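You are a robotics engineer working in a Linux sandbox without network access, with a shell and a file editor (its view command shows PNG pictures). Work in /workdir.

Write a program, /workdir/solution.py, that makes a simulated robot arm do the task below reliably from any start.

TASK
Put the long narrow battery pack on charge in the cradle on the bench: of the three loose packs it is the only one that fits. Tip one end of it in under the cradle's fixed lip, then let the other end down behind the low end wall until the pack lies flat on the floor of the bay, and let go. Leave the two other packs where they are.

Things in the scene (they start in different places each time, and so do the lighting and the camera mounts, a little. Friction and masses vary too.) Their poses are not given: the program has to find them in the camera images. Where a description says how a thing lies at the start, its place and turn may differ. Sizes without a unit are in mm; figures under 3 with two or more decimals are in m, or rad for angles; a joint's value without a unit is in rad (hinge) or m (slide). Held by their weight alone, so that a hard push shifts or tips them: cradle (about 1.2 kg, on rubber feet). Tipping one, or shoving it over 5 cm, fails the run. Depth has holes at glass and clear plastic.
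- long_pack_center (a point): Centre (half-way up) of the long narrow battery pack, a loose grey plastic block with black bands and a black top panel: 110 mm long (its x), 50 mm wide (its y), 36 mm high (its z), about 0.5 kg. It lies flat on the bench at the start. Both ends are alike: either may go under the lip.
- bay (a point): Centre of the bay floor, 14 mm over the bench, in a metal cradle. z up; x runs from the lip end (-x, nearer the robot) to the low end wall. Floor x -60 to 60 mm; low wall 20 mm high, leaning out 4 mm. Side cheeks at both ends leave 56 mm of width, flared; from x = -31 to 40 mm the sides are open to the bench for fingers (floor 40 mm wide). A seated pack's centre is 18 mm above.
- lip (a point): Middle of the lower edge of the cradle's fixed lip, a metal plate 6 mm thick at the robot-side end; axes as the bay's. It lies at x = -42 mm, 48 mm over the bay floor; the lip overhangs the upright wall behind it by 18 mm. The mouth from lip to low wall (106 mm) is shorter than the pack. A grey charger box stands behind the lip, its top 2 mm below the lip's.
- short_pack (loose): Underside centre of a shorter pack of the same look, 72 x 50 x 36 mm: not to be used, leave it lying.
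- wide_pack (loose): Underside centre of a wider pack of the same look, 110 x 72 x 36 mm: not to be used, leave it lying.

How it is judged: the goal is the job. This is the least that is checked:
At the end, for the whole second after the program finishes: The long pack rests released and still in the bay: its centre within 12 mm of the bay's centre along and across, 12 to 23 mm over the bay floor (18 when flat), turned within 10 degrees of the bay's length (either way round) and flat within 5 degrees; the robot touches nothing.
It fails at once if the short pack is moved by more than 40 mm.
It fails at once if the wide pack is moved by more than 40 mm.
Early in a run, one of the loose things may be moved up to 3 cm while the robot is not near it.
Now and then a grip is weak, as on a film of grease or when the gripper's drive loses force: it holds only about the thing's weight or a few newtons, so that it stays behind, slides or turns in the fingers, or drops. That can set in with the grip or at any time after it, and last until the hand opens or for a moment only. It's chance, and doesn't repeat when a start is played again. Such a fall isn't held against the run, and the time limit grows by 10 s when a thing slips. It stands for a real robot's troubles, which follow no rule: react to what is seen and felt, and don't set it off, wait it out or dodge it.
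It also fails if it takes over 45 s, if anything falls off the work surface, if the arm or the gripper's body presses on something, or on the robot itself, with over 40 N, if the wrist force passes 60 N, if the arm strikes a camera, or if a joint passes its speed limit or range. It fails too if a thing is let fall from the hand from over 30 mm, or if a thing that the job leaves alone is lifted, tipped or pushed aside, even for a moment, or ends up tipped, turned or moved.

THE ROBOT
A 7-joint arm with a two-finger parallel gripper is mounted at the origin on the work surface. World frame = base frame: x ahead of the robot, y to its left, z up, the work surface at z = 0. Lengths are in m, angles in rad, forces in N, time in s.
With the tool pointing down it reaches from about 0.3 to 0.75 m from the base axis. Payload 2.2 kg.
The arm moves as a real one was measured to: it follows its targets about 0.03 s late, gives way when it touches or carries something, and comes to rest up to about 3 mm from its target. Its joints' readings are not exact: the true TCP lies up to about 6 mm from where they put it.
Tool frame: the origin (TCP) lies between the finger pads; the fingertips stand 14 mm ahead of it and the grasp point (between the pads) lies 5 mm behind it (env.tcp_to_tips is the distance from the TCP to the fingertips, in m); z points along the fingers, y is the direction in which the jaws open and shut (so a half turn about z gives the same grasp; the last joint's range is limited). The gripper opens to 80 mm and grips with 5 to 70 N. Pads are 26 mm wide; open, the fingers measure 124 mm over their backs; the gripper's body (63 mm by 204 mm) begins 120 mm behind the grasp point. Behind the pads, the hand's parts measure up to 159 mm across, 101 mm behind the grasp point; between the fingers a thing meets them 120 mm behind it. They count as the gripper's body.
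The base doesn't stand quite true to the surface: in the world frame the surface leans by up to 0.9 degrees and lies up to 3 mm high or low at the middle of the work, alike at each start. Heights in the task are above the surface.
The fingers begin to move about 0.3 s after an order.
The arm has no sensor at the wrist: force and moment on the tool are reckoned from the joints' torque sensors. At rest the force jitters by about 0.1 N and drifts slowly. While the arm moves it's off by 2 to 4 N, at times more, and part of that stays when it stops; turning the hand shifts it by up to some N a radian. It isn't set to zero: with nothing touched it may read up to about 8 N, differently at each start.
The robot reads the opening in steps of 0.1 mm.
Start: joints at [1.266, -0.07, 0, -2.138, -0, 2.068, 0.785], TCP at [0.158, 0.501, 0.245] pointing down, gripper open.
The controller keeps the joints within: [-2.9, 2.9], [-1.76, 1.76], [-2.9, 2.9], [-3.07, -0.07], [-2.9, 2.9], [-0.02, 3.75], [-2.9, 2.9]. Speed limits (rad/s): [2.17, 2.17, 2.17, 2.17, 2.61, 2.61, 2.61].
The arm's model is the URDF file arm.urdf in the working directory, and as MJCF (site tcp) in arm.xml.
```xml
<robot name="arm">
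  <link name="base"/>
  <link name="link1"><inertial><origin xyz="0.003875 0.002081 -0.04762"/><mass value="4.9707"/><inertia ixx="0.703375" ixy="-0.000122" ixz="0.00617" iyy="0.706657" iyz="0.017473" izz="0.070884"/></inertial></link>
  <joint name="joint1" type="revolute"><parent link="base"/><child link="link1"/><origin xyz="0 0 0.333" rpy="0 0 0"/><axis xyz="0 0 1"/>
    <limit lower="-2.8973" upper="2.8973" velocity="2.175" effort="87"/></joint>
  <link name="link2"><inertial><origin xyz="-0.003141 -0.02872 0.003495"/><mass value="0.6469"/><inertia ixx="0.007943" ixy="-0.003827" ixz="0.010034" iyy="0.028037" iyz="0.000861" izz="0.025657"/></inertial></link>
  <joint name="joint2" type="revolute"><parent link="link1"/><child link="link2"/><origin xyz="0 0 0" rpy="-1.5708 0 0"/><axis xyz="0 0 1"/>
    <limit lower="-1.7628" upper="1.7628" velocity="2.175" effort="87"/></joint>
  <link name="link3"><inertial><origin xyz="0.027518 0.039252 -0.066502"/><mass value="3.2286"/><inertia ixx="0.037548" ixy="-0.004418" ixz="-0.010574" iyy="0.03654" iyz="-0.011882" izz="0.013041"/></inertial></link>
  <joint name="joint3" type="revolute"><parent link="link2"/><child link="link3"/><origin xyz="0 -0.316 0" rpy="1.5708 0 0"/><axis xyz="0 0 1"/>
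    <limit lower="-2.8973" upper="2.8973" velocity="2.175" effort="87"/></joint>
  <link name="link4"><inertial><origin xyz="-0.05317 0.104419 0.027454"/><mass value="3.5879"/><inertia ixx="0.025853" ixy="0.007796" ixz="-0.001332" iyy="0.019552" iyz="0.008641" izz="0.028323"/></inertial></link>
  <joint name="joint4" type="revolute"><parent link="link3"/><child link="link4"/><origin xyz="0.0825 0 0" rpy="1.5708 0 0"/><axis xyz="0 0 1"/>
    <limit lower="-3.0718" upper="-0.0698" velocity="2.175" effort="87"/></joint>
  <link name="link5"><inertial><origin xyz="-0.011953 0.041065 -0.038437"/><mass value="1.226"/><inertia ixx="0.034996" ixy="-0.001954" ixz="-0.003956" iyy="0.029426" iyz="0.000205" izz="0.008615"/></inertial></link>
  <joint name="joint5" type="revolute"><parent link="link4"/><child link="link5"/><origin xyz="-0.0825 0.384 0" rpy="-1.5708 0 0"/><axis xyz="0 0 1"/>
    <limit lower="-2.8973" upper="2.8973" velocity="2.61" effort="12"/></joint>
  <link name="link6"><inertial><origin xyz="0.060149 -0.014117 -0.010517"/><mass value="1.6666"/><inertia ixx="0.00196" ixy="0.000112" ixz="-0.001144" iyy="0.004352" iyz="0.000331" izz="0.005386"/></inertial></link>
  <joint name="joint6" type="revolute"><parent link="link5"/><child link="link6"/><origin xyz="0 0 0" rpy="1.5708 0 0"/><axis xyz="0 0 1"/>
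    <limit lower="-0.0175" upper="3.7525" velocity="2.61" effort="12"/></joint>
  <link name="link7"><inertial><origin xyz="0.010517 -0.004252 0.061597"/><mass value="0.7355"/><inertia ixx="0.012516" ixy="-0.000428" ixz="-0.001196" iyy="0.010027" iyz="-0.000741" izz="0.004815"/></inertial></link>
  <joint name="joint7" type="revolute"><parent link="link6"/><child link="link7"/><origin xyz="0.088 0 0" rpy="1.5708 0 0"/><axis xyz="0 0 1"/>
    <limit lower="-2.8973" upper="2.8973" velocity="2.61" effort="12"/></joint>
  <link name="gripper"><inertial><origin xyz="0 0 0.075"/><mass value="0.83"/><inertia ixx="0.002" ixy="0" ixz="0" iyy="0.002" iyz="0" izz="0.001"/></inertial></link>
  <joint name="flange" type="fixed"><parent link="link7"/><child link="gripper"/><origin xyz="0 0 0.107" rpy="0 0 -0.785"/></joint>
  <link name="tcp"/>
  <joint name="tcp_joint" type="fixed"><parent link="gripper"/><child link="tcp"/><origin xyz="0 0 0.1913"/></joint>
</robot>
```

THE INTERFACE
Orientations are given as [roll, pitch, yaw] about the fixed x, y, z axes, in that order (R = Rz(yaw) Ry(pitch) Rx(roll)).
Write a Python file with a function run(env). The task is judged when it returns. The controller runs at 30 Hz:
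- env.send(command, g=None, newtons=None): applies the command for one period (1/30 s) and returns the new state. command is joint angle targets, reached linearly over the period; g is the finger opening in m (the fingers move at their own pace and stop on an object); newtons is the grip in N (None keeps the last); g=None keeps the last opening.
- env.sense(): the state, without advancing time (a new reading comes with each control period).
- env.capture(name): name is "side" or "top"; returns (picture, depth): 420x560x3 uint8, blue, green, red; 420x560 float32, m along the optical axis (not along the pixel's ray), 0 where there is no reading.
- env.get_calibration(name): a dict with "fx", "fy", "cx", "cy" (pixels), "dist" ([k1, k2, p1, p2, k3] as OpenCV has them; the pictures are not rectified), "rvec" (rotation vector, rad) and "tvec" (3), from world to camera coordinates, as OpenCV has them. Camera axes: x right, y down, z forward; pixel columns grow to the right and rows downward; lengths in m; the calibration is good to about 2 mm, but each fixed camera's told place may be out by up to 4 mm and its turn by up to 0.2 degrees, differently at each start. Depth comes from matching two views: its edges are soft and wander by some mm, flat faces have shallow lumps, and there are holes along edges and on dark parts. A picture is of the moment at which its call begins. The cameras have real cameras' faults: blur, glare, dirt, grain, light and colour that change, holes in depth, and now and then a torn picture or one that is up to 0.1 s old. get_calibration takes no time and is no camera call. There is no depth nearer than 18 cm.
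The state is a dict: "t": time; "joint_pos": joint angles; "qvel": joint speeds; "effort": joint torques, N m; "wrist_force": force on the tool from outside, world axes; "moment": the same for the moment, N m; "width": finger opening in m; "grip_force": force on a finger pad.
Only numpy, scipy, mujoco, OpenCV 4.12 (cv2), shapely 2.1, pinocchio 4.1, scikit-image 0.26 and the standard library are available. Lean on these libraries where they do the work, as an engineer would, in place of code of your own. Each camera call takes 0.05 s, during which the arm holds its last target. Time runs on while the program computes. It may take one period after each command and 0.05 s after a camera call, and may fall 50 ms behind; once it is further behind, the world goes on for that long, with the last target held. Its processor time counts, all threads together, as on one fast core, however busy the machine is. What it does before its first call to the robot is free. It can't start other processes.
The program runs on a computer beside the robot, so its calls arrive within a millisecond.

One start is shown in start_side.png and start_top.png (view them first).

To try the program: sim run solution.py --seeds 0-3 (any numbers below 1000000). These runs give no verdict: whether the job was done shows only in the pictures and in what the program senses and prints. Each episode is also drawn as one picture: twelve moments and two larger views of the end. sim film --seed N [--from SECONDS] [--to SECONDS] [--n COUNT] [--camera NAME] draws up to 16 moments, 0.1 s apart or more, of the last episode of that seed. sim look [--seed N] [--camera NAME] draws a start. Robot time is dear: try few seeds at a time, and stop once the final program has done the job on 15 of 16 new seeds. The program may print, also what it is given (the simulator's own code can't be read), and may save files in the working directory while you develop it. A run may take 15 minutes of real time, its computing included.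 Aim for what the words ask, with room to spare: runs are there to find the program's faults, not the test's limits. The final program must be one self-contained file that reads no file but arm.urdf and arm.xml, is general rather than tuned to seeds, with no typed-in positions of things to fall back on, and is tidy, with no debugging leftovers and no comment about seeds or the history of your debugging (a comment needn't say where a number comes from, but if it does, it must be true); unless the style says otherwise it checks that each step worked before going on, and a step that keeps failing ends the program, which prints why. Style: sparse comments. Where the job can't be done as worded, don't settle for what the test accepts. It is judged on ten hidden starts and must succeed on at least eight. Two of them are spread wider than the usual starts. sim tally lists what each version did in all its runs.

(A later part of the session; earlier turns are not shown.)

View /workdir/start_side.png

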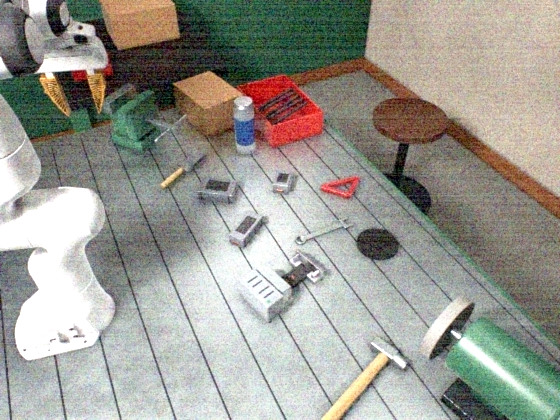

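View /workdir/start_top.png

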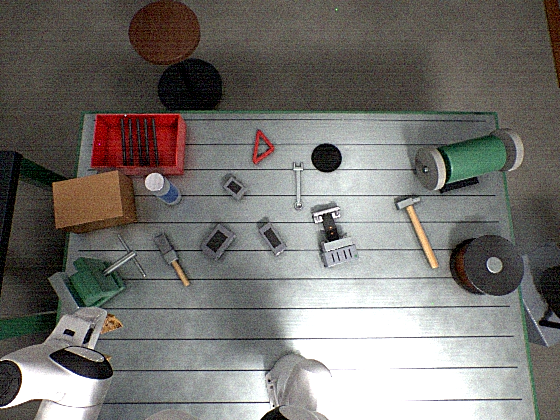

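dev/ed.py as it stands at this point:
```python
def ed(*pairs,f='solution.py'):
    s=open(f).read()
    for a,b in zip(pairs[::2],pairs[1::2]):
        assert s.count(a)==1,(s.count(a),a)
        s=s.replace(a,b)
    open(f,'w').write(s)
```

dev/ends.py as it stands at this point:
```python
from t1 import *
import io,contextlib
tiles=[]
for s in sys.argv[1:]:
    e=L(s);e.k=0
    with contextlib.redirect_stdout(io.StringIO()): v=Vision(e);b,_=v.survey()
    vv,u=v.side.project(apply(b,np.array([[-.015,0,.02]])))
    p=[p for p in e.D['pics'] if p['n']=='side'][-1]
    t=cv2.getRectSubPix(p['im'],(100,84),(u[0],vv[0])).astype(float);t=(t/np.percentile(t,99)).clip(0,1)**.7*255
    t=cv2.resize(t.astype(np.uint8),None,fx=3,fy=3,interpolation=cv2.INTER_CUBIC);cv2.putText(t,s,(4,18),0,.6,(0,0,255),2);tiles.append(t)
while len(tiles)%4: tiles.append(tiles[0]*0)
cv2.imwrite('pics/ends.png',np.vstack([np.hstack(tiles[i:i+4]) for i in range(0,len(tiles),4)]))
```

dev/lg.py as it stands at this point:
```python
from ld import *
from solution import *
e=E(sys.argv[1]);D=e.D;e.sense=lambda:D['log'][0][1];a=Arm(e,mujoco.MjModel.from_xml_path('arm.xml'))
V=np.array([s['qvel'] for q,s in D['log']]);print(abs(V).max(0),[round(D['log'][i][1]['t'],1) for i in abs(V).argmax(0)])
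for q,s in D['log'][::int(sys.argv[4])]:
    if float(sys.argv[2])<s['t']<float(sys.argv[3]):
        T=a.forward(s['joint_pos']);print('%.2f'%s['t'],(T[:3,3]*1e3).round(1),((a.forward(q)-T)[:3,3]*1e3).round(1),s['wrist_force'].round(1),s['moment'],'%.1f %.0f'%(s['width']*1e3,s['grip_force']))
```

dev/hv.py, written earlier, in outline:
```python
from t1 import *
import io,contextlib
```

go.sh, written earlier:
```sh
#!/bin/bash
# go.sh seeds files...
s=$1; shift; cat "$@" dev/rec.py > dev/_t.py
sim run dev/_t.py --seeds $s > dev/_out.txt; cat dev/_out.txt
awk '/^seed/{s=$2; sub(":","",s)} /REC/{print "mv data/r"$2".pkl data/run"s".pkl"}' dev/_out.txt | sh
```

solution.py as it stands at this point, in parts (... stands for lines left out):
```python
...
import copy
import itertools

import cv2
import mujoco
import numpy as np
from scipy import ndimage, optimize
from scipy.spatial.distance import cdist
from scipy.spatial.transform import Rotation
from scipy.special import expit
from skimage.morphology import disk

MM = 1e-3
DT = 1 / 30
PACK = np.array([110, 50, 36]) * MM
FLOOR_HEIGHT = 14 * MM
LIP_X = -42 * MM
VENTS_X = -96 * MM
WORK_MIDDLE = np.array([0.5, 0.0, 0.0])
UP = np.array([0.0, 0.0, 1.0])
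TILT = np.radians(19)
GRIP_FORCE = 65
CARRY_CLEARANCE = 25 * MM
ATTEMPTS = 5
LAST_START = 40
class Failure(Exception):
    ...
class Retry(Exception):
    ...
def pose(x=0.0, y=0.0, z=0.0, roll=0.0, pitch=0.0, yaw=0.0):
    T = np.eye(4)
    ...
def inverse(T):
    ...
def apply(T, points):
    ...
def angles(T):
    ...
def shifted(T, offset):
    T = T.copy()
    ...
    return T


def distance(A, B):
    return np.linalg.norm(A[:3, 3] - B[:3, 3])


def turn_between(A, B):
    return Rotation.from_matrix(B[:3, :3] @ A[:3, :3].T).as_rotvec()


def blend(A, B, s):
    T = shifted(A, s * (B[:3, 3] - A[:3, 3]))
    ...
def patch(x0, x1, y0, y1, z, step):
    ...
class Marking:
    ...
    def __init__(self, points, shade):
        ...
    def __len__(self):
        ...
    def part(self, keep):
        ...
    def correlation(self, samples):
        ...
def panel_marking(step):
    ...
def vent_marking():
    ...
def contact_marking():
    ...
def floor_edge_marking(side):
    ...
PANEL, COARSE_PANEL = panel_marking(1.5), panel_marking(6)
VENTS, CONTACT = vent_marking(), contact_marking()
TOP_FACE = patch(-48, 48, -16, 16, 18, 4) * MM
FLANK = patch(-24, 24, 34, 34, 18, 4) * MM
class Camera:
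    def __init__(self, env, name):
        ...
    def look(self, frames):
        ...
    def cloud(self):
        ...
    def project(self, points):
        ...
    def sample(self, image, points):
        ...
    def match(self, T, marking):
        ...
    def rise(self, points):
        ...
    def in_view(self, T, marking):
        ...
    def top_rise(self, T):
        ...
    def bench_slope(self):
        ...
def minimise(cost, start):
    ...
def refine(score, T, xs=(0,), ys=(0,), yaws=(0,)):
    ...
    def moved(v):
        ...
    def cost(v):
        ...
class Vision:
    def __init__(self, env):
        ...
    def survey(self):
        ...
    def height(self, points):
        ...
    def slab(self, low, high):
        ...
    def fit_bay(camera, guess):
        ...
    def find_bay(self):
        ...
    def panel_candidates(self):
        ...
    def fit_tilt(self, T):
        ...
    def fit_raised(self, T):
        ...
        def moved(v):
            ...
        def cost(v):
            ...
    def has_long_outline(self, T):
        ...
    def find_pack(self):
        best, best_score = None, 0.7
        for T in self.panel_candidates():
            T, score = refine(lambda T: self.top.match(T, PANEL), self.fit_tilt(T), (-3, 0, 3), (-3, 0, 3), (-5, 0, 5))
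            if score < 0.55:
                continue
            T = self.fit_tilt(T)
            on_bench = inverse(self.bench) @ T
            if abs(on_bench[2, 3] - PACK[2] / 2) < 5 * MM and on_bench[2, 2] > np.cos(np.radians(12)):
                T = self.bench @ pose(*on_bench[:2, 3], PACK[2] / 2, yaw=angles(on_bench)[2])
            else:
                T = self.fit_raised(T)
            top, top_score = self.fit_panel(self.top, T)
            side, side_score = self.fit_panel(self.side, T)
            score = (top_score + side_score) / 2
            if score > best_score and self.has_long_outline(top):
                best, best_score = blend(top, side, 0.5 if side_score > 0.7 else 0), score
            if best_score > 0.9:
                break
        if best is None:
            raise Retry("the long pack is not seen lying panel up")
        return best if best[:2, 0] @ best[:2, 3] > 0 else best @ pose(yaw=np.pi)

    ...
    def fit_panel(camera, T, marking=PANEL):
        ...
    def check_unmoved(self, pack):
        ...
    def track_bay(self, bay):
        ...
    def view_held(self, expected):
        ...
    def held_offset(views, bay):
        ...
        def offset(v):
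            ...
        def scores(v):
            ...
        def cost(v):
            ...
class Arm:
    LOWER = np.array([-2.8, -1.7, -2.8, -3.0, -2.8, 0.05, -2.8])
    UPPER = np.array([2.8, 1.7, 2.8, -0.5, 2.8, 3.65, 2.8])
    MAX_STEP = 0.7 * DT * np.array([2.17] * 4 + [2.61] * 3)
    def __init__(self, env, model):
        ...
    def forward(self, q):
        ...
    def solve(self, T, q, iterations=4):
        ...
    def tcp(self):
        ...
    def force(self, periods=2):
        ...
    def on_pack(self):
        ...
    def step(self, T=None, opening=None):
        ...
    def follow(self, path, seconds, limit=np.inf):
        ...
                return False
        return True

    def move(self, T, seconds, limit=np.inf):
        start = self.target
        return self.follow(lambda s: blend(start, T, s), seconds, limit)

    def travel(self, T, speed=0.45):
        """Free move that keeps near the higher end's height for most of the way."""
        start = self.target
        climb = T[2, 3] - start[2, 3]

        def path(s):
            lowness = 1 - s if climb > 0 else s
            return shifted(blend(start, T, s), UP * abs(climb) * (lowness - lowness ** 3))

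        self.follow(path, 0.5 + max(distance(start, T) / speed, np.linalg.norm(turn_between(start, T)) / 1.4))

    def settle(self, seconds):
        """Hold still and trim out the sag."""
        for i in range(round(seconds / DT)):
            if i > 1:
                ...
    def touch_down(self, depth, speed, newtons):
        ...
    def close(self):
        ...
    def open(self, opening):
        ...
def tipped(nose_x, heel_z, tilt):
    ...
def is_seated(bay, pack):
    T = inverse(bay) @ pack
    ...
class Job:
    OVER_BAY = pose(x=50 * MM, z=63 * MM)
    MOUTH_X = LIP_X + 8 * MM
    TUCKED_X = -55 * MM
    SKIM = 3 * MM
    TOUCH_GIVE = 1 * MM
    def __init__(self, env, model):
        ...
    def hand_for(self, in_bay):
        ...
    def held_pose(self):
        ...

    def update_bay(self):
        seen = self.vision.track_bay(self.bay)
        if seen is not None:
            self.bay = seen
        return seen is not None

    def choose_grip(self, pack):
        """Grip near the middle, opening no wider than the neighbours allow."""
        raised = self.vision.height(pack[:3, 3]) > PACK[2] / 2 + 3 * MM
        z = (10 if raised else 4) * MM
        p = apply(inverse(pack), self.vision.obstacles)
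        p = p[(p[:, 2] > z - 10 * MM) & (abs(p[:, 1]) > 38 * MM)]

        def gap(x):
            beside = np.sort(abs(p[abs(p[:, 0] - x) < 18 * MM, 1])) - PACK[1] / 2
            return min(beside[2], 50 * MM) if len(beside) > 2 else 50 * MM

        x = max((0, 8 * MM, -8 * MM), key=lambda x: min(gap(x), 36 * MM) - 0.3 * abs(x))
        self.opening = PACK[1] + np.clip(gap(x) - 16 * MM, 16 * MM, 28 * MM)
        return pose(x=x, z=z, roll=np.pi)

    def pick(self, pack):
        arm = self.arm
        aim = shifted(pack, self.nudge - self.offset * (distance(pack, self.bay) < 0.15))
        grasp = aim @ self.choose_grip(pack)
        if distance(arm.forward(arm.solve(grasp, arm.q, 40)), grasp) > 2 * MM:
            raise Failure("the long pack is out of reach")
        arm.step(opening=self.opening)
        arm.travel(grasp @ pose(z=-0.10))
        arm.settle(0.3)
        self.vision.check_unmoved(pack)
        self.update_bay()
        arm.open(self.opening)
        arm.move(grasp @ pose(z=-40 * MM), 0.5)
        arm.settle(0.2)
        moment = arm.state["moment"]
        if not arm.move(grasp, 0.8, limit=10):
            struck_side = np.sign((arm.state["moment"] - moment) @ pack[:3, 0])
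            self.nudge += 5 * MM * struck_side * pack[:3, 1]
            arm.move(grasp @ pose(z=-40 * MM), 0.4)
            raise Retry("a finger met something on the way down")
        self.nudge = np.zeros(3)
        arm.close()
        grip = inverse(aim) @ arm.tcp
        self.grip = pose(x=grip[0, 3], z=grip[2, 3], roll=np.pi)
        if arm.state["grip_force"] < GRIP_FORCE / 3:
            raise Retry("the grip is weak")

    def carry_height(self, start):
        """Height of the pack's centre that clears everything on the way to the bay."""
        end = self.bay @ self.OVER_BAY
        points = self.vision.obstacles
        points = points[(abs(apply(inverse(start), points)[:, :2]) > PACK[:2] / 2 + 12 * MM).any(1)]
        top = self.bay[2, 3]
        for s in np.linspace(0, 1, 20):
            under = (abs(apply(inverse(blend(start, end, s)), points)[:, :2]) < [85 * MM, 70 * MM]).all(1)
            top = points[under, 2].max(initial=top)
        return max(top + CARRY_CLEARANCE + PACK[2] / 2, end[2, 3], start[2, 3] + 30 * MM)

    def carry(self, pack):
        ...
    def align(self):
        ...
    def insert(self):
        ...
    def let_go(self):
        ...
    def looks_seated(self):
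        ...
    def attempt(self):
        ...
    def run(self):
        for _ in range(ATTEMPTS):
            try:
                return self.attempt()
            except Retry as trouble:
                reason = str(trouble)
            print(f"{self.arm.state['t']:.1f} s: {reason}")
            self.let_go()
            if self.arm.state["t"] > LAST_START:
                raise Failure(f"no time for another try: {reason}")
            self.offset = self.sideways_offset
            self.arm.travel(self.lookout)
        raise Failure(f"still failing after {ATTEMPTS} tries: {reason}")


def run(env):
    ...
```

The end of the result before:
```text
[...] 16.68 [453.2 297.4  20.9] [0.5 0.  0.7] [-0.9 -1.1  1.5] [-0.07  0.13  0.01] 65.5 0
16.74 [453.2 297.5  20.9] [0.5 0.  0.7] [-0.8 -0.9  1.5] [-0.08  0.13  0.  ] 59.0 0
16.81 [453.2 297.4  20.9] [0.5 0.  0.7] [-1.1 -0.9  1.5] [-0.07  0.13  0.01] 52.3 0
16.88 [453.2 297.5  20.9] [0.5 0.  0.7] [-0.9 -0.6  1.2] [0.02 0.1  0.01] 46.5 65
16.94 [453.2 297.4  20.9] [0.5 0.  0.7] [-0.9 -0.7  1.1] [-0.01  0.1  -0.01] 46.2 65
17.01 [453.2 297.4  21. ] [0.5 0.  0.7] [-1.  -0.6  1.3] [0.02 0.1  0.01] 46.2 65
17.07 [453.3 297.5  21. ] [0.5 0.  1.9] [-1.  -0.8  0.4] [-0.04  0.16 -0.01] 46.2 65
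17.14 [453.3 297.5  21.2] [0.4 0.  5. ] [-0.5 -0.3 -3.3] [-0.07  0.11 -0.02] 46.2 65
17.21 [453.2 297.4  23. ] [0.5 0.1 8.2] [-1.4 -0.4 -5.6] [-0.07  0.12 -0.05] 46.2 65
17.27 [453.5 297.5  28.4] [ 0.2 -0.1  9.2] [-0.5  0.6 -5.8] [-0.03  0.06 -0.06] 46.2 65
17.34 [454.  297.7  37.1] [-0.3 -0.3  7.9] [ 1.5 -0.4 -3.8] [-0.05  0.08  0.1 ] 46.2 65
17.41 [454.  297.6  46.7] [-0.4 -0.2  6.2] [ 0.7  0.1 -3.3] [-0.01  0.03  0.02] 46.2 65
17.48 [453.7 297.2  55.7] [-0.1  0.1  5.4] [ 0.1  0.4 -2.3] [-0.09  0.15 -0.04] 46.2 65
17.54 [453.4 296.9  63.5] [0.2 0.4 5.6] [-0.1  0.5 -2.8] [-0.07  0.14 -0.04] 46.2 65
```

```bash
cd /workdir; PYTHONPATH=dev python - <<'E'
from ed import ed
s=open('solution.py').read()
def cut(a,b): return s[s.index(a):s.index(b)]
ed("best, best_score = None, 0.7\n","best, best_score = None, 0.8\n",
"score = (top_score + side_score) / 2","score = max((top_score + side_score) / 2, top_score - 0.1)",
cut("    def choose_grip","    def pick"),'''    def go_clear(self, T):
        """Travel to or from the lookout, going straight up or down beside tall things."""
        low = min(self.arm.target, T, key=lambda P: P[2, 3])
        tall = self.vision.obstacles[self.vision.obstacles[:, 2] > low[2, 3] - 25 * MM]
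        if np.sum(np.linalg.norm(tall[:, :2] - low[:2, 3], axis=1) < 0.2) > 20:
            self.arm.travel(shifted(low, UP * (self.lookout[2, 3] - low[2, 3])))
        self.arm.travel(T)

    def choose_grip(self, pack):
        """Grip and opening that leave room beside the fingers and around the hand's body."""
        raised = self.vision.height(pack[:3, 3]) > PACK[2] / 2 + 3 * MM
        around = apply(inverse(pack), self.vision.obstacles)
        around = around[np.linalg.norm(around, axis=1) < 0.3]

        def nearest(gaps):
            return np.sort(gaps)[3] if len(gaps) > 3 else np.inf

        def room(grip):
            p = apply(inverse(grip), around)
            x, y, back = abs(p[:, 0]), abs(p[:, 1]), -p[:, 2]
            fingers = nearest(y[(x < 18 * MM) & (y > 38 * MM) & (back > -10 * MM)]) - PACK[1] / 2
            return fingers, nearest(np.maximum(x - 32 * MM, y - 102 * MM)[back > 0.105])

        def merit(grip):
            fingers, body = room(grip)
            awkwardness = 0.3 * abs(grip[0, 3]) + 30 * MM * abs(grip[0, 2])
            return min(fingers, 36 * MM) + 2 * min(body, 12 * MM) - awkwardness

        grip = max((pose(x=x * MM, z=(10 if raised else 4) * MM, roll=np.pi, pitch=np.radians(lean))
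                    for x in (0, 8, -8) for lean in (0, 15, -15)), key=merit)
        fingers, body = room(grip)
        if body < -8 * MM:
            raise Failure("there is no room for the hand over the long pack")
        return grip, PACK[1] + np.clip(fingers - 16 * MM, 16 * MM, 28 * MM)

''',
"""        grasp = aim @ self.choose_grip(pack)
""","""        self.grip, self.opening = self.choose_grip(pack)
        grasp = aim @ self.grip
""","arm.travel(grasp @ pose(z=-0.10))","self.go_clear(grasp @ pose(z=-0.10))",
"""        grip = inverse(aim) @ arm.tcp
        self.grip = pose(x=grip[0, 3], z=grip[2, 3], roll=np.pi)
""","""        self.grip[:3, 3] = (inverse(aim) @ arm.tcp)[:3, 3] * [1, 0, 1]  # the jaws centre the pack
""",
cut("            under = (abs(","        return max(top + CARRY"),"""            away = abs(apply(inverse(blend(start, end, s)), points)[:, :2]).max(1)
            top = points[away < 85 * MM, 2].max(initial=top)
            top = (points[away < 0.15, 2] - 0.115).max(initial=top)  # under the hand's body
""","self.arm.travel(self.lookout)","self.go_clear(self.lookout)")
E
sed -n '/^def tipped/,$p' solution.py
cat > dev/lean.py <<'E'

_cg=Job.choose_grip
def _f(self,p):
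    g,o=_cg(self,p); a=float(open('dev/mode').read()); return pose(x=np.sign(a)*.008,z=g[2,3],roll=np.pi,pitch=np.radians(a)),.066
Job.choose_grip=_f
E
F() { grep -v -e REC -e drawn -e 'track_bay 0... $' -e '^1 run'; }
echo 0 > dev/mode; dev/go.sh 12 solution.py dev/inj.py | F
echo -15 > dev/mode; dev/go.sh 14 solution.py dev/lean.py | F
echo 15 > dev/mode; dev/go.sh 18 solution.py dev/lean.py | F
```

```text
def tipped(nose_x, heel_z, tilt):
    """Pack pose in the bay from its low end: the x of the upper edge and the z of the lower edge."""
    heel_x = nose_x + PACK[2] * np.sin(tilt)
    return pose(heel_x, 0, heel_z, pitch=-tilt) @ pose(PACK[0] / 2, 0, PACK[2] / 2)


def is_seated(bay, pack):
    T = inverse(bay) @ pack
    placed = abs(T[:3, 3] - UP * PACK[2] / 2) < np.array([7, 5, 3]) * MM
    return placed.all() and abs(T[0, 0]) > np.cos(np.radians(5)) and T[2, 2] > np.cos(np.radians(7))


class Job:
    OVER_BAY = pose(x=50 * MM, z=63 * MM)
    MOUTH_X = LIP_X + 8 * MM
    TUCKED_X = -55 * MM
    SKIM = 3 * MM
    TOUCH_GIVE = 1 * MM

    def __init__(self, env, model):
        self.arm, self.vision = Arm(env, model), Vision(env)
        self.lookout = self.arm.target
        self.bay = None
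        self.grip = np.eye(4)  # the tool in the pack's frame
        self.offset = np.zeros(3)  # at the bay: place as seen minus place as the arm has it
        self.sideways_offset = np.zeros(3)  # its confirmed part that does not depend on the grip
        self.nudge = np.zeros(3)
        self.opening = 78 * MM

    def hand_for(self, in_bay):
        return shifted(self.bay @ in_bay, -self.offset) @ self.grip

    def held_pose(self):
        return self.arm.tcp @ inverse(self.grip)

    def update_bay(self):
        seen = self.vision.track_bay(self.bay)
        if seen is not None:
            self.bay = seen
        return seen is not None

    def go_clear(self, T):
        """Travel to or from the lookout, going straight up or down beside tall things."""
        low = min(self.arm.target, T, key=lambda P: P[2, 3])
        tall = self.vision.obstacles[self.vision.obstacles[:, 2] > low[2, 3] - 25 * MM]
        if np.sum(np.linalg.norm(tall[:, :2] - low[:2, 3], axis=1) < 0.2) > 20:
            self.arm.travel(shifted(low, UP * (self.lookout[2, 3] - low[2, 3])))
        self.arm.travel(T)

    def choose_grip(self, pack):
        """Grip and opening that leave room beside the fingers and around the hand's body."""
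        raised = self.vision.height(pack[:3, 3]) > PACK[2] / 2 + 3 * MM
        around = apply(inverse(pack), self.vision.obstacles)
        around = around[np.linalg.norm(around, axis=1) < 0.3]

        def nearest(gaps):
            return np.sort(gaps)[3] if len(gaps) > 3 else np.inf

        def room(grip):
            p = apply(inverse(grip), around)
            x, y, back = abs(p[:, 0]), abs(p[:, 1]), -p[:, 2]
            fingers = nearest(y[(x < 18 * MM) & (y > 38 * MM) & (back > -10 * MM)]) - PACK[1] / 2
            return fingers, nearest(np.maximum(x - 32 * MM, y - 102 * MM)[back > 0.105])

        def merit(grip):
            fingers, body = room(grip)
            awkwardness = 0.3 * abs(grip[0, 3]) + 30 * MM * abs(grip[0, 2])
            return min(fingers, 36 * MM) + 2 * min(body, 12 * MM) - awkwardness

        grip = max((pose(x=x * MM, z=(10 if raised else 4) * MM, roll=np.pi, pitch=np.radians(lean))
                    for x in (0, 8, -8) for lean in (0, 15, -15)), key=merit)
        fingers, body = room(grip)
        if body < -8 * MM:
            raise Failure("there is no room for the hand over the long pack")
        return grip, PACK[1] + np.clip(fingers - 16 * MM, 16 * MM, 28 * MM)

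    def pick(self, pack):
        arm = self.arm
        aim = shifted(pack, self.nudge - self.offset * (distance(pack, self.bay) < 0.15))
        self.grip, self.opening = self.choose_grip(pack)
        grasp = aim @ self.grip
        if distance(arm.forward(arm.solve(grasp, arm.q, 40)), grasp) > 2 * MM:
            raise Failure("the long pack is out of reach")
        arm.step(opening=self.opening)
        self.go_clear(grasp @ pose(z=-0.10))
        arm.settle(0.3)
        self.vision.check_unmoved(pack)
        self.update_bay()
        arm.open(self.opening)
        arm.move(grasp @ pose(z=-40 * MM), 0.5)
        arm.settle(0.2)
        moment = arm.state["moment"]
        if not arm.move(grasp, 0.8, limit=10):
            struck_side = np.sign((arm.state["moment"] - moment) @ pack[:3, 0])
            self.nudge += 5 * MM * struck_side * pack[:3, 1]
            arm.move(grasp @ pose(z=-40 * MM), 0.4)
            raise Retry("a finger met something on the way down")
        self.nudge = np.zeros(3)
        arm.close()
        self.grip[:3, 3] = (inverse(aim) @ arm.tcp)[:3, 3] * [1, 0, 1]  # the jaws centre the pack
        if arm.state["grip_force"] < GRIP_FORCE / 3:
            raise Retry("the grip is weak")

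    def carry_height(self, start):
        """Height of the pack's centre that clears everything on the way to the bay."""
        end = self.bay @ self.OVER_BAY
        points = self.vision.obstacles
        points = points[(abs(apply(inverse(start), points)[:, :2]) > PACK[:2] / 2 + 12 * MM).any(1)]
        top = self.bay[2, 3]
        for s in np.linspace(0, 1, 20):
            away = abs(apply(inverse(blend(start, end, s)), points)[:, :2]).max(1)
            top = points[away < 85 * MM, 2].max(initial=top)
            top = (points[away < 0.15, 2] - 0.115).max(initial=top)  # under the hand's body
        return max(top + CARRY_CLEARANCE + PACK[2] / 2, end[2, 3], start[2, 3] + 30 * MM)

    def carry(self, pack):
        arm = self.arm
        nose = apply(inverse(self.bay) @ pack, PACK / 2 * [-1, 0, 1])
        if abs(nose[0] - self.TUCKED_X) < 17 * MM and abs(nose[1]) < 15 * MM and nose[2] < 50 * MM:
            arm.move(self.hand_for(tipped(nose[0], self.SKIM, TILT)), 0.6, limit=20)
            arm.move(self.hand_for(tipped(self.MOUTH_X, self.SKIM, TILT)), 0.6, limit=20)
        lift = self.carry_height(pack) - pack[2, 3]
        if not arm.move(shifted(arm.target, UP * lift), 0.5 + lift / 0.2, limit=22):
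            arm.touch_down(lift, 0.04, 25)
            raise Retry("the pack is caught")
        self.vision.side.look(3)
        if self.vision.side.top_rise(self.held_pose()) < -8 * MM:
            arm.touch_down(lift, 0.05, 6)
            raise Retry("the pack slid in the fingers as it was lifted")
        self.update_bay()
        extra_height = self.carry_height(pack) - (self.bay @ self.OVER_BAY)[2, 3]
        arm.travel(shifted(self.hand_for(self.OVER_BAY), UP * extra_height), speed=0.35)
        if extra_height > 0:
            arm.move(self.hand_for(self.OVER_BAY), 0.25 + extra_height / 0.12)

    def align(self):
        """Measure the held pack against the bay, tilt it, and stand its low end on the floor."""
        arm, vision = self.arm, self.vision
        arm.settle(0.35)
        views = [vision.view_held(self.held_pose())]
        bay_seen = self.update_bay()
        arm.move(self.hand_for(tipped(self.MOUTH_X + 12 * MM, 28 * MM, TILT)), 0.8)
        arm.settle(0.25)
        views.append(vision.view_held(self.held_pose()))
        offset, score = vision.held_offset(views, self.bay)
        sag = -np.mean([camera.top_rise(shifted(T, offset)) for camera, T in views])
        sight = self.bay[:3, 3] - vision.side.place
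        sight /= sight[2]  # along this line the camera cannot tell where the pack is
        slid = sag > 8 * MM
        offset -= sight * sag * slid
        seen = score > 0.65 and np.linalg.norm(offset[:2]) < 15 * MM and sag < 28 * MM
        if seen:
            self.offset = offset
        touched = not arm.move(self.hand_for(tipped(self.MOUTH_X + 2 * MM, 9 * MM, TILT)), 0.6, limit=8)
        touched = touched or arm.touch_down(18 * MM, 0.015, 3.5)
        in_bay = inverse(self.bay) @ shifted(self.held_pose(), self.offset)
        early = apply(in_bay, PACK / 2 * [-1, 0, -1])[2] + self.TOUCH_GIVE
        if not (bay_seen and seen and touched) or slid or abs(early) > 6 * MM:
            arm.touch_down(8 * MM, 0.02, 4)
            raise Retry("the pack is not where it should be in the fingers" if bay_seen else "the cradle is not seen")
        self.offset = offset - sight * early
        self.sideways_offset = self.bay[:3, 1] * (self.offset @ self.bay[:3, 1])

    def insert(self):
        arm = self.arm
        arm.move(self.hand_for(tipped(self.MOUTH_X, self.SKIM, TILT)), 0.35)
        arm.settle(0.25)
        if not arm.move(self.hand_for(tipped(self.TUCKED_X, self.SKIM, TILT)), 0.9, limit=9):
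            raise Retry("the pack does not go under the lip")
        if not arm.follow(lambda s: self.hand_for(tipped(self.TUCKED_X, self.SKIM, (1 - s) * TILT)), 1.2, limit=11):
            raise Retry("the pack does not go down behind the low wall")
        arm.move(self.hand_for(tipped(self.TUCKED_X, -3 * MM, 0)), 0.4, limit=8)

    def let_go(self):
        arm = self.arm
        if self.vision.height(arm.target[:3, 3]) < 0.115 or arm.holding:
            arm.open(min(self.opening, 70 * MM))
            arm.move(arm.target @ pose(z=-0.10), 0.7)

    def looks_seated(self):
        side = self.vision.side
        side.look(5)
        if not self.update_bay():
            return False
        clear_of_lip = PANEL.part(PANEL.points[:, 0] > -10 * MM)
        pack, score = self.vision.fit_panel(side, self.bay @ pose(z=PACK[2] / 2), clear_of_lip)
        return score > 0.75 and abs(side.top_rise(pack)) < 4 * MM and is_seated(self.bay, pack)

    def attempt(self):
        self.bay, pack = self.vision.survey()
        if is_seated(self.bay, pack):
            return
        self.pick(pack)
        self.carry(pack)
        self.align()
        self.insert()
        self.let_go()
        if not self.looks_seated():
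            raise Retry("the pack does not look seated")

    def run(self):
        for _ in range(ATTEMPTS):
            try:
                return self.attempt()
            except Retry as trouble:
                reason = str(trouble)
            print(f"{self.arm.state['t']:.1f} s: {reason}")
            self.let_go()
            if self.arm.state["t"] > LAST_START:
                raise Failure(f"no time for another try: {reason}")
            self.offset = self.sideways_offset
            self.go_clear(self.lookout)
        raise Failure(f"still failing after {ATTEMPTS} tries: {reason}")


def run(env):
    cv2.setNumThreads(1)
    model = mujoco.MjModel.from_xml_path("arm.xml")
    try:
        Job(env, model).run()
        print("The long pack is seated in the cradle.")
    except Failure as failure:
        print(f"Stopped: {failure}")
seed 12: ran (21.28 s, 1.97 s of it while the program computed)
  peaks (forces smoothed over 0.04 s; joint_speed as a share of its limit): {'wrist_N': 8.46, 'joint_speed': 0.59}
  printed:
    INJECT carry 1.5 99 0.056
      # survey bay [ 555.4 -259.5   15.6][  0.1  -0.8 -17.7] pack [511.8  -7.8  18.2][-0.3 -0.8  8.8] rel [-117.8  226.6    4. ][ 0.   0.  26.5]
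      # check_unmoved changed 189 sc 0.95 d 21.4
      # pick t 3.1 open 78 grip [0. 0. 4.] F 0 w 78.0
    3.1 s: something on the bench has moved
      # survey bay [ 555.5 -259.5   15.6][  0.1  -0.8 -17.6] pack [531.7   1.   18.5][-0.3 -0.8  8.7] rel [-101.6  241.1    4. ][ 0.   0.  26.3]
      # check_unmoved changed 0 sc 0.97 d 0.5
      # pick t 10.9 open 78 grip [-0.84 -0.    5.08] F 65 w 47.5
    12.9 s: the pack slipped out of the fingers
      # survey cut short TypeError("'NoneType' object is not subscriptable")
    15.2 s: the long pack is not seen lying panel up
      # survey cut short TypeError("'NoneType' object is not subscriptable")
    16.7 s: the long pack is not seen lying panel up
      # survey cut short TypeError("'NoneType' object is not subscriptable")
    18.3 s: the long pack is not seen lying panel up
    Stopped: still failing after 5 tries: the long pack is not seen lying panel up
seed 14: ran (20.57 s, 0.34 s of it while the program computed)
  peaks (forces smoothed over 0.04 s; joint_speed as a share of its limit): {'wrist_N': 7.35, 'joint_speed': 0.73}
  printed:
      # survey bay [ 612.4 -127.7   16.2][-0.5 -0.7 13.7] pack [562.6 338.6  17.2][-0.4 -0.8  9.3] rel [ 61.8 464.9   4. ][ 0.   0.  -4.4]
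      # check_unmoved changed 0 sc 0.93 d 1.2
      # pick t 5.8 open 66 grip [-8.88 -0.    4.63] F 65 w 47.5
      # track_bay 0.97 [-13.    7.6   0. ][-0.   0.  -0.4]
      # align t 14.6 off [2.54 2.29] sc 0.99 sag 2.7 touched 1 early -0.1 F 65
      # insert t 17.7 [-2.   0.  18.4][ 0.1  0.2 -0.1] F 65
      # looks_seated True sc 0.99 rise 1.1 [-2.  -0.5 18. ][ 0.   0.  -0.1] cradle shift 0.6
    The long pack is seated in the cradle.
seed 18: ran (19.32 s, 0.39 s of it while the program computed)
  peaks (forces smoothed over 0.04 s; joint_speed as a share of its limit): {'wrist_N': 7.38, 'joint_speed': 0.73}
  printed:
      # survey bay [ 598.7 -216.4   15.7][  0.2  -0.8 -22.2] pack [629.9 287.4  19.5][  0.2  -0.8 -23. ] rel [-161.   478.4    4. ][-0.   0.  -0.9]
      # check_unmoved changed 0 sc 0.93 d 1.4
      # track_bay 0.97 [15.5  4.9 -0. ][-0.   0.  -0.3]
      # pick t 6.3 open 66 grip [ 7.97 -0.    4.76] F 65 w 47.5
      # align t 13.3 off [0.37 2.9 ] sc 0.98 sag 1.5 touched 1 early 2.2 F 65
      # insert t 16.5 [-0.2 -0.6 18.2][-0.2 -0.1  0.1] F 65
      # looks_seated True sc 0.99 rise 2.6 [ 0.1  0.6 18. ][0.  0.  0.6] cradle shift 0.1
    The long pack is seated in the cradle.
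```

View /workdir/pics/ends.png

```bash
cd /workdir; python dev/ends.py 12 14 18; cp pics/ends.png pics/ends2.png; python dev/lg.py 12 12.1 13 3
```

View /workdir/pics/ends2.png

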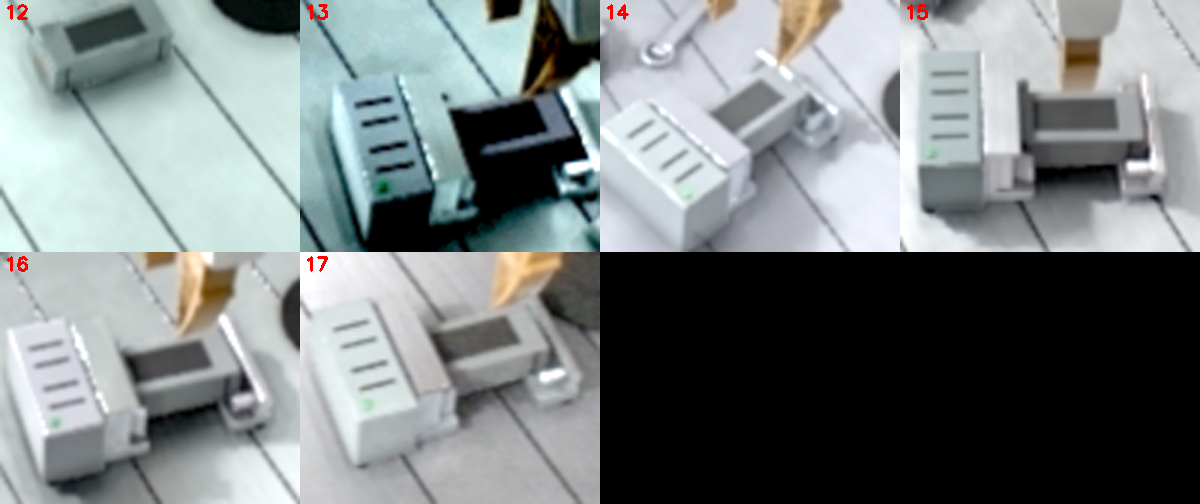

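```text
[1.29 0.91 0.1  0.69 0.03 0.51 0.38] [14.1, 13.6, 13.0, 13.5, 13.0, 8.9, 14.2]
12.14 [529.2  -0.1 125.4] [1.9 0.3 3.8] [ 1.9  4.1 -7.7] [-1.07  0.6  -0.24] 47.5 65
12.24 [529.4  -2.1 125.5] [ 3.5 -5.   3.9] [ 1.   6.3 -7.9] [-0.61  0.54 -0.1 ] 47.5 65
12.34 [532.2 -13.9 125.8] [ 4.4 -7.8  3.7] [-0.4  7.4 -7.2] [-0.69  0.19  0.23] 47.5 65
12.44 [537.4 -36.  125.9] [ 4.3 -6.3  3.8] [ 1.3  4.6 -7.7] [-0.85  0.47 -0.05] 47.5 65
12.54 [543.5 -62.  125.8] [ 4.6 -5.6  4.2] [ 0.6  6.4 -5.9] [-1.1   0.26  0.18] 49.5 5
12.64 [550.4 -89.5 125.9] [ 5.  -6.7  4.2] [ 0.4  5.8 -8.5] [-1.27  0.33  0.23] 49.5 5
12.74 [ 557.9 -119.4  126.3] [ 5.2 -7.1  4.1] [ 0.9  5.8 -6.6] [-1.01  0.32  0.19] 49.5 5
12.84 [ 567.2 -151.6  129. ] [ 3.7 -5.7  1.6] [ 2.5  5.3 -0.9] [-1.35  0.62  0.  ] 54.4 0
12.94 [ 572.9 -177.7  131. ] [-0.5 11.8  0.4] [ 2.9 -1.3  0.1] [-2.1   0.3   0.07] 55.9 0
```

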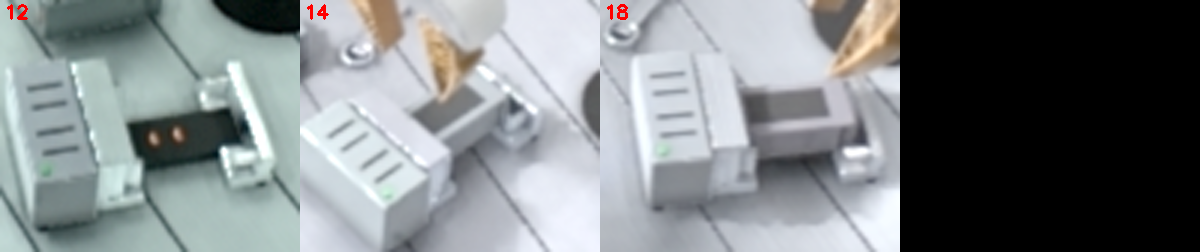

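```bash
cd /workdir; cat > dev/t4.py <<'E'
from hv import *
e=L(12);v=go(e);t=[]
for T in v.panel_candidates(): print(fmt(T))
for c,p in zip(v.cameras,e.D['pics'][-2:]):
    y,x=c.project(np.array([[.55,-.16,.02]]));t.append(cv2.resize(cv2.getRectSubPix(p['im'],(100,100),(x[0],y[0])),None,fx=4,fy=4,interpolation=cv2.INTER_CUBIC))
cv2.imwrite('pics/d.png',np.hstack(t))
E
python dev/t4.py
```

View /workdir/pics/d.png

```text
     fit_bay top [ 557.3 -259.8   15.7][  0.1  -0.9 -17.6] 0.96
     fit_bay side [ 553.6 -259.2   15.6][  0.1  -0.9 -17.7] 0.97
     fit_panel top [488.4 323.4  16.8][  0.    0.9 170.8] 0.70
     fit_panel side [482.5 312.   16.7][  0.1   0.9 172.2] 0.77
     fit_panel top [614.1 165.9  19.2][-0.2 -0.8  1.8] 0.75
     fit_panel side [601.5 166.3  19. ][-0.2 -0.8  2. ] 0.65
     fit_panel top [589.4 165.2  18.8][-0.2 -0.8  1.8] 0.74
     fit_panel side [587.5 167.6  18.8][-0.1 -0.9 -4.4] 0.67
the long pack is not seen lying panel up
[487.7 323.7  19.1][  0.   0. 165.]
[616.5 163.6  17.7][0. 0. 0.]
[587.2 162.6  19.8][ 0.  0. 15.]
[ 566.3 -113.5   29.6][  0.   0. 165.]
[ 438.8 -646.9   79. ][ 0.  0. 90.]
[ 271.8 -652.4   81.3][ 0.  0. 90.]
```

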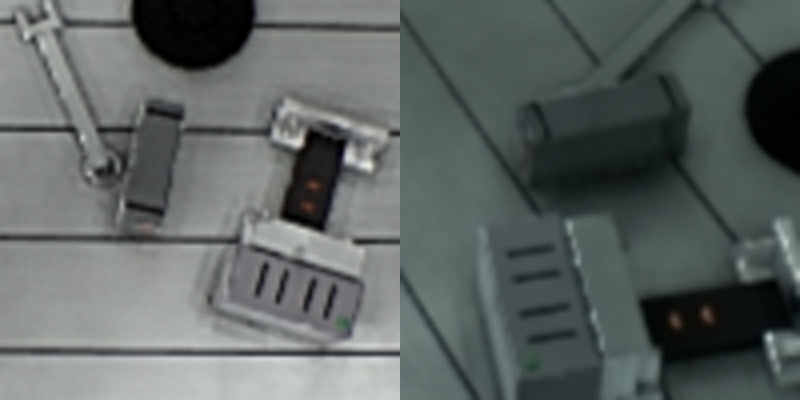

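```bash
cd /workdir; PYTHONPATH=dev python - <<'E'
from ed import ed
s=open('solution.py').read()
def cut(a,b): return s[s.index(a):s.index(b)]
ed(cut("    def carry_height","    def carry(self"),'''    def carry_route(self, start):
        """Places of the pack's centre on a low way to the bay, bent around the lip where that helps."""
        end = self.bay @ self.OVER_BAY
        points = self.vision.obstacles
        points = points[np.linalg.norm(points - (start + end)[:3, 3] / 2, axis=1) < distance(start, end) / 2 + 0.3]
        points = points[(abs(apply(inverse(start), points)[:, :2]) > PACK[:2] / 2 + 12 * MM).any(1)][::2]
        shares = np.linspace(0, 1, 25)
        turns = [blend(start, end, s)[:2, :2] for s in shares]

        def route(bend):
            s = shares[:, None]
            places = (1 - s) ** 2 * start[:3, 3] + 2 * s * (1 - s) * bend + s ** 2 * end[:3, 3]
            for place, turn in zip(places, turns):
                x, y = abs((points[:, :2] - place[:2]) @ turn).T
                top = points[(x < 85 * MM) & (y < 70 * MM), 2].max(initial=self.bay[2, 3])
                top = (points[(x < 0.13) & (y < 0.15), 2] - 0.115).max(initial=top)  # under the hand's body
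                place[2] = max(place[2], top + CARRY_CLEARANCE + PACK[2] / 2)
            ramped = (places[:, 2] - 0.4 * cdist(places[:, :2], places[:, :2])).max(1)
            places[:, 2] = ndimage.gaussian_filter1d(ramped, 1, mode="nearest")
            return places

        beside = 0.75 * (inverse(self.bay) @ start)[1, 3]
        bends = [(start + end)[:3, 3] / 2, *apply(self.bay, np.array([[0.06, beside, 0], [0.12, beside, 0]]))]
        return min(map(route, bends), key=lambda places: (
            places[:, 2].max() + 0.1 * length(places) + max(np.hypot(*places[:, :2].T).max() - 0.76, 0)))

''',
"lift = self.carry_height(pack) - pack[2, 3]","lift = max(self.carry_route(pack)[0, 2] - pack[2, 3], 30 * MM)",
cut("        extra_height = self","    def align"),'''        places = self.carry_route(pack)
        first, last = arm.target, self.hand_for(self.OVER_BAY)
        extra_height = max(places[-1, 2] - (self.bay @ self.OVER_BAY)[2, 3], 0)
        above = shifted(last, UP * extra_height)
        detour = CubicSpline(np.linspace(0, 1, len(places)), places - np.linspace(places[0], places[-1], len(places)))
        seconds = 0.5 + max(length(places) / 0.35, np.linalg.norm(turn_between(first, last)) / 1.2)
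        arm.follow(lambda s: shifted(blend(first, above, s), detour(s)), seconds)
        arm.move(last, 0.1 + extra_height / 0.08)

''',"from scipy.spatial.distance","from scipy.interpolate import CubicSpline\nfrom scipy.spatial.distance",
"def turn_between","""def length(places):
    return np.linalg.norm(np.diff(places, axis=0), axis=1).sum()


def turn_between""",
"def travel(self, T, speed=0.45)","def travel(self, T)","distance(start, T) / speed","distance(start, T) / 0.42")
E
cat >> dev/rec.py <<'E'
_hook(Job,'carry',lambda s,l,r:'t %.1f heights %s'%(s.arm.state['t'],(l['places'][::4,2]/MM).round()))
E
F() { grep -v -e REC -e drawn -e 'track_bay 0... $' -e '^1 run' -e 'changed 0 '; }
echo 0 > dev/mode; dev/go.sh 12 solution.py dev/inj.py | F
echo 5 > dev/mode; dev/go.sh 19 solution.py dev/inj.py | F
dev/go.sh 20-21 solution.py | F
```

```text
seed 12: ran (34.06 s, 0.94 s of it while the program computed)
  peaks (forces smoothed over 0.04 s; joint_speed as a share of its limit): {'wrist_N': 8.44, 'joint_speed': 0.59}
  printed:
    INJECT carry 1.5 99 0.056
      # survey bay [ 555.5 -259.4   15.6][  0.1  -0.8 -17.6] pack [511.8  -7.8  18.2][-0.3 -0.8  8.8] rel [-117.7  226.6    4. ][ 0.   0.  26.4]
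      # check_unmoved changed 110 sc 0.96 d 21.6
      # pick t 3.3 open 78 grip [0. 0. 4.] F 0 w 78.0
    3.3 s: something on the bench has moved
      # survey bay [ 555.5 -259.5   15.6][  0.1  -0.8 -17.6] pack [531.8   1.   18.5][-0.3 -0.8  8.7] rel [-101.5  241.1    4. ][ 0.   0.  26.3]
      # pick t 11.3 open 78 grip [-0.82 -0.    5.1 ] F 65 w 47.5
      # carry t 13.2 heights [ 62.  79.  98. 110. 116. 116. 118.]
    13.2 s: the pack slipped out of the fingers
      # survey bay [ 556.4 -259.1   15.6][  0.1  -0.8 -18.1] pack [ 602.7 -195.7   20.1][-0.3 -0.8  6. ] rel [24.3 74.6  4. ][ 0.   0.  24.1]
      # pick t 21.9 open 66 grip [-0.72 -0.    5.05] F 65 w 47.5
      # carry t 24.5 heights [110. 111. 111. 111. 111. 115. 120.]
      # align t 27.9 off [-1.09  4.23] sc 0.97 sag 2.2 touched 1 early 0.8 F 65
      # insert t 31.2 [ 0.3 -1.3 17.9][-0.1 -0.2 -0. ] F 65
      # looks_seated True sc 0.99 rise 0.6 [-0.8 -1.  18. ][0.  0.  0.7] cradle shift 0.6
    The long pack is seated in the cradle.
seed 19: ran (28.72 s, 0.8 s of it while the program computed)
  peaks (forces smoothed over 0.04 s; joint_speed as a share of its limit): {'wrist_N': 6.49, 'joint_speed': 0.6}
  printed:
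    INJECT carry 2.1 99 0.056
      # survey bay [ 582.5 -212.3   16. ][  0.1  -0.9 -23.2] pack [424.8 201.2  16.1][-0.7 -0.5 43.7] rel [-307.7  318.     4. ][ 0.   0.  66.8]
      # track_bay 0.98 [-26.5 -10.1   0. ][0. 0. 0.]
      # pick t 5.4 open 78 grip [-0.59  0.    5.19] F 65 w 47.5
      # carry t 8.0 heights [ 59.  59.  62.  91. 111. 113. 113.]
    8.0 s: the pack slipped out of the fingers
      # survey bay [ 555.3 -211.4   15.6][  0.1  -0.9 -23.2] pack [ 581.7 -213.    45.1][ -1.6 -15.5 -23.7] rel [25.3  8.9 29. ][ -1.7 -14.6  -0.5]
      # pick t 16.8 open 78 grip [ 0.45 -0.   11.4 ] F 64 w 47.8
      # carry t 19.0 heights [114. 114. 114. 112. 111. 109. 107.]
      # align t 22.6 off [-1.85  4.76] sc 0.97 sag -0.2 touched 1 early -1.8 F 64
      # insert t 25.8 [ 0.2 -0.9 18.4][-0.3 -0.1 -0.1] F 64
      # looks_seated True sc 0.99 rise -1.9 [ 0.7  1.1 18. ][0.  0.  3.4] cradle shift 0.2
    The long pack is seated in the cradle.
seed 20: ran (18.37 s, 0.31 s of it while the program computed)
  peaks (forces smoothed over 0.04 s; joint_speed as a share of its limit): {'wrist_N': 7.22, 'joint_speed': 0.45}
  printed:
      # survey bay [ 525.1 -173.1   15.5][-0.4 -0.7 -1.9] pack [389.2 238.7  15. ][  0.2  -0.8 -45.4] rel [-149.3  407.1    4. ][  0.    0.  -43.6]
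      # pick t 5.8 open 78 grip [-0.29 -0.    5.24] F 65 w 47.7
      # carry t 8.8 heights [58. 60. 82. 84. 80. 76. 80.]
      # align t 12.3 off [ 0.4  -1.87] sc 0.98 sag -1.0 touched 1 early -0.1 F 65
      # insert t 15.5 [-0.2 -0.8 17.4][-0.1 -0.1 -0. ] F 65
      # looks_seated True sc 0.99 rise 0.1 [-0.8 -1.7 18. ][0.  0.  0.8] cradle shift 0.1
    The long pack is seated in the cradle.
seed 21: ran (18.55 s, 0.42 s of it while the program computed)
  peaks (forces smoothed over 0.04 s; joint_speed as a share of its limit): {'wrist_N': 9.75, 'joint_speed': 0.44}
  printed:
      # survey bay [ 580.8 -248.7   15.6][  0.2  -0.8 -22. ] pack [631.3  80.9  19.6][-0.4 -0.6 24.2] rel [-76.8 324.4   4. ][ 0.   0.  46.2]
      # pick t 5.9 open 78 grip [-0.72 -0.    4.97] F 65 w 47.5
      # track_bay 0.97 [20.1  6.6 -0. ][ 0.   0.  -0.4]
      # carry t 9.0 heights [ 79.  69.  77. 101. 113. 113. 118.]
      # align t 12.5 off [-1.17  1.09] sc 0.90 sag 2.7 touched 1 early 1.2 F 65
      # insert t 15.7 [ 0.4  1.  18. ][ 0.3 -0.2  0.1] F 65
      # looks_seated True sc 0.98 rise 1.9 [ 0.6  1.4 18. ][-0.   0.   0.4] cradle shift 0.2
    The long pack is seated in the cradle.
2 run
```

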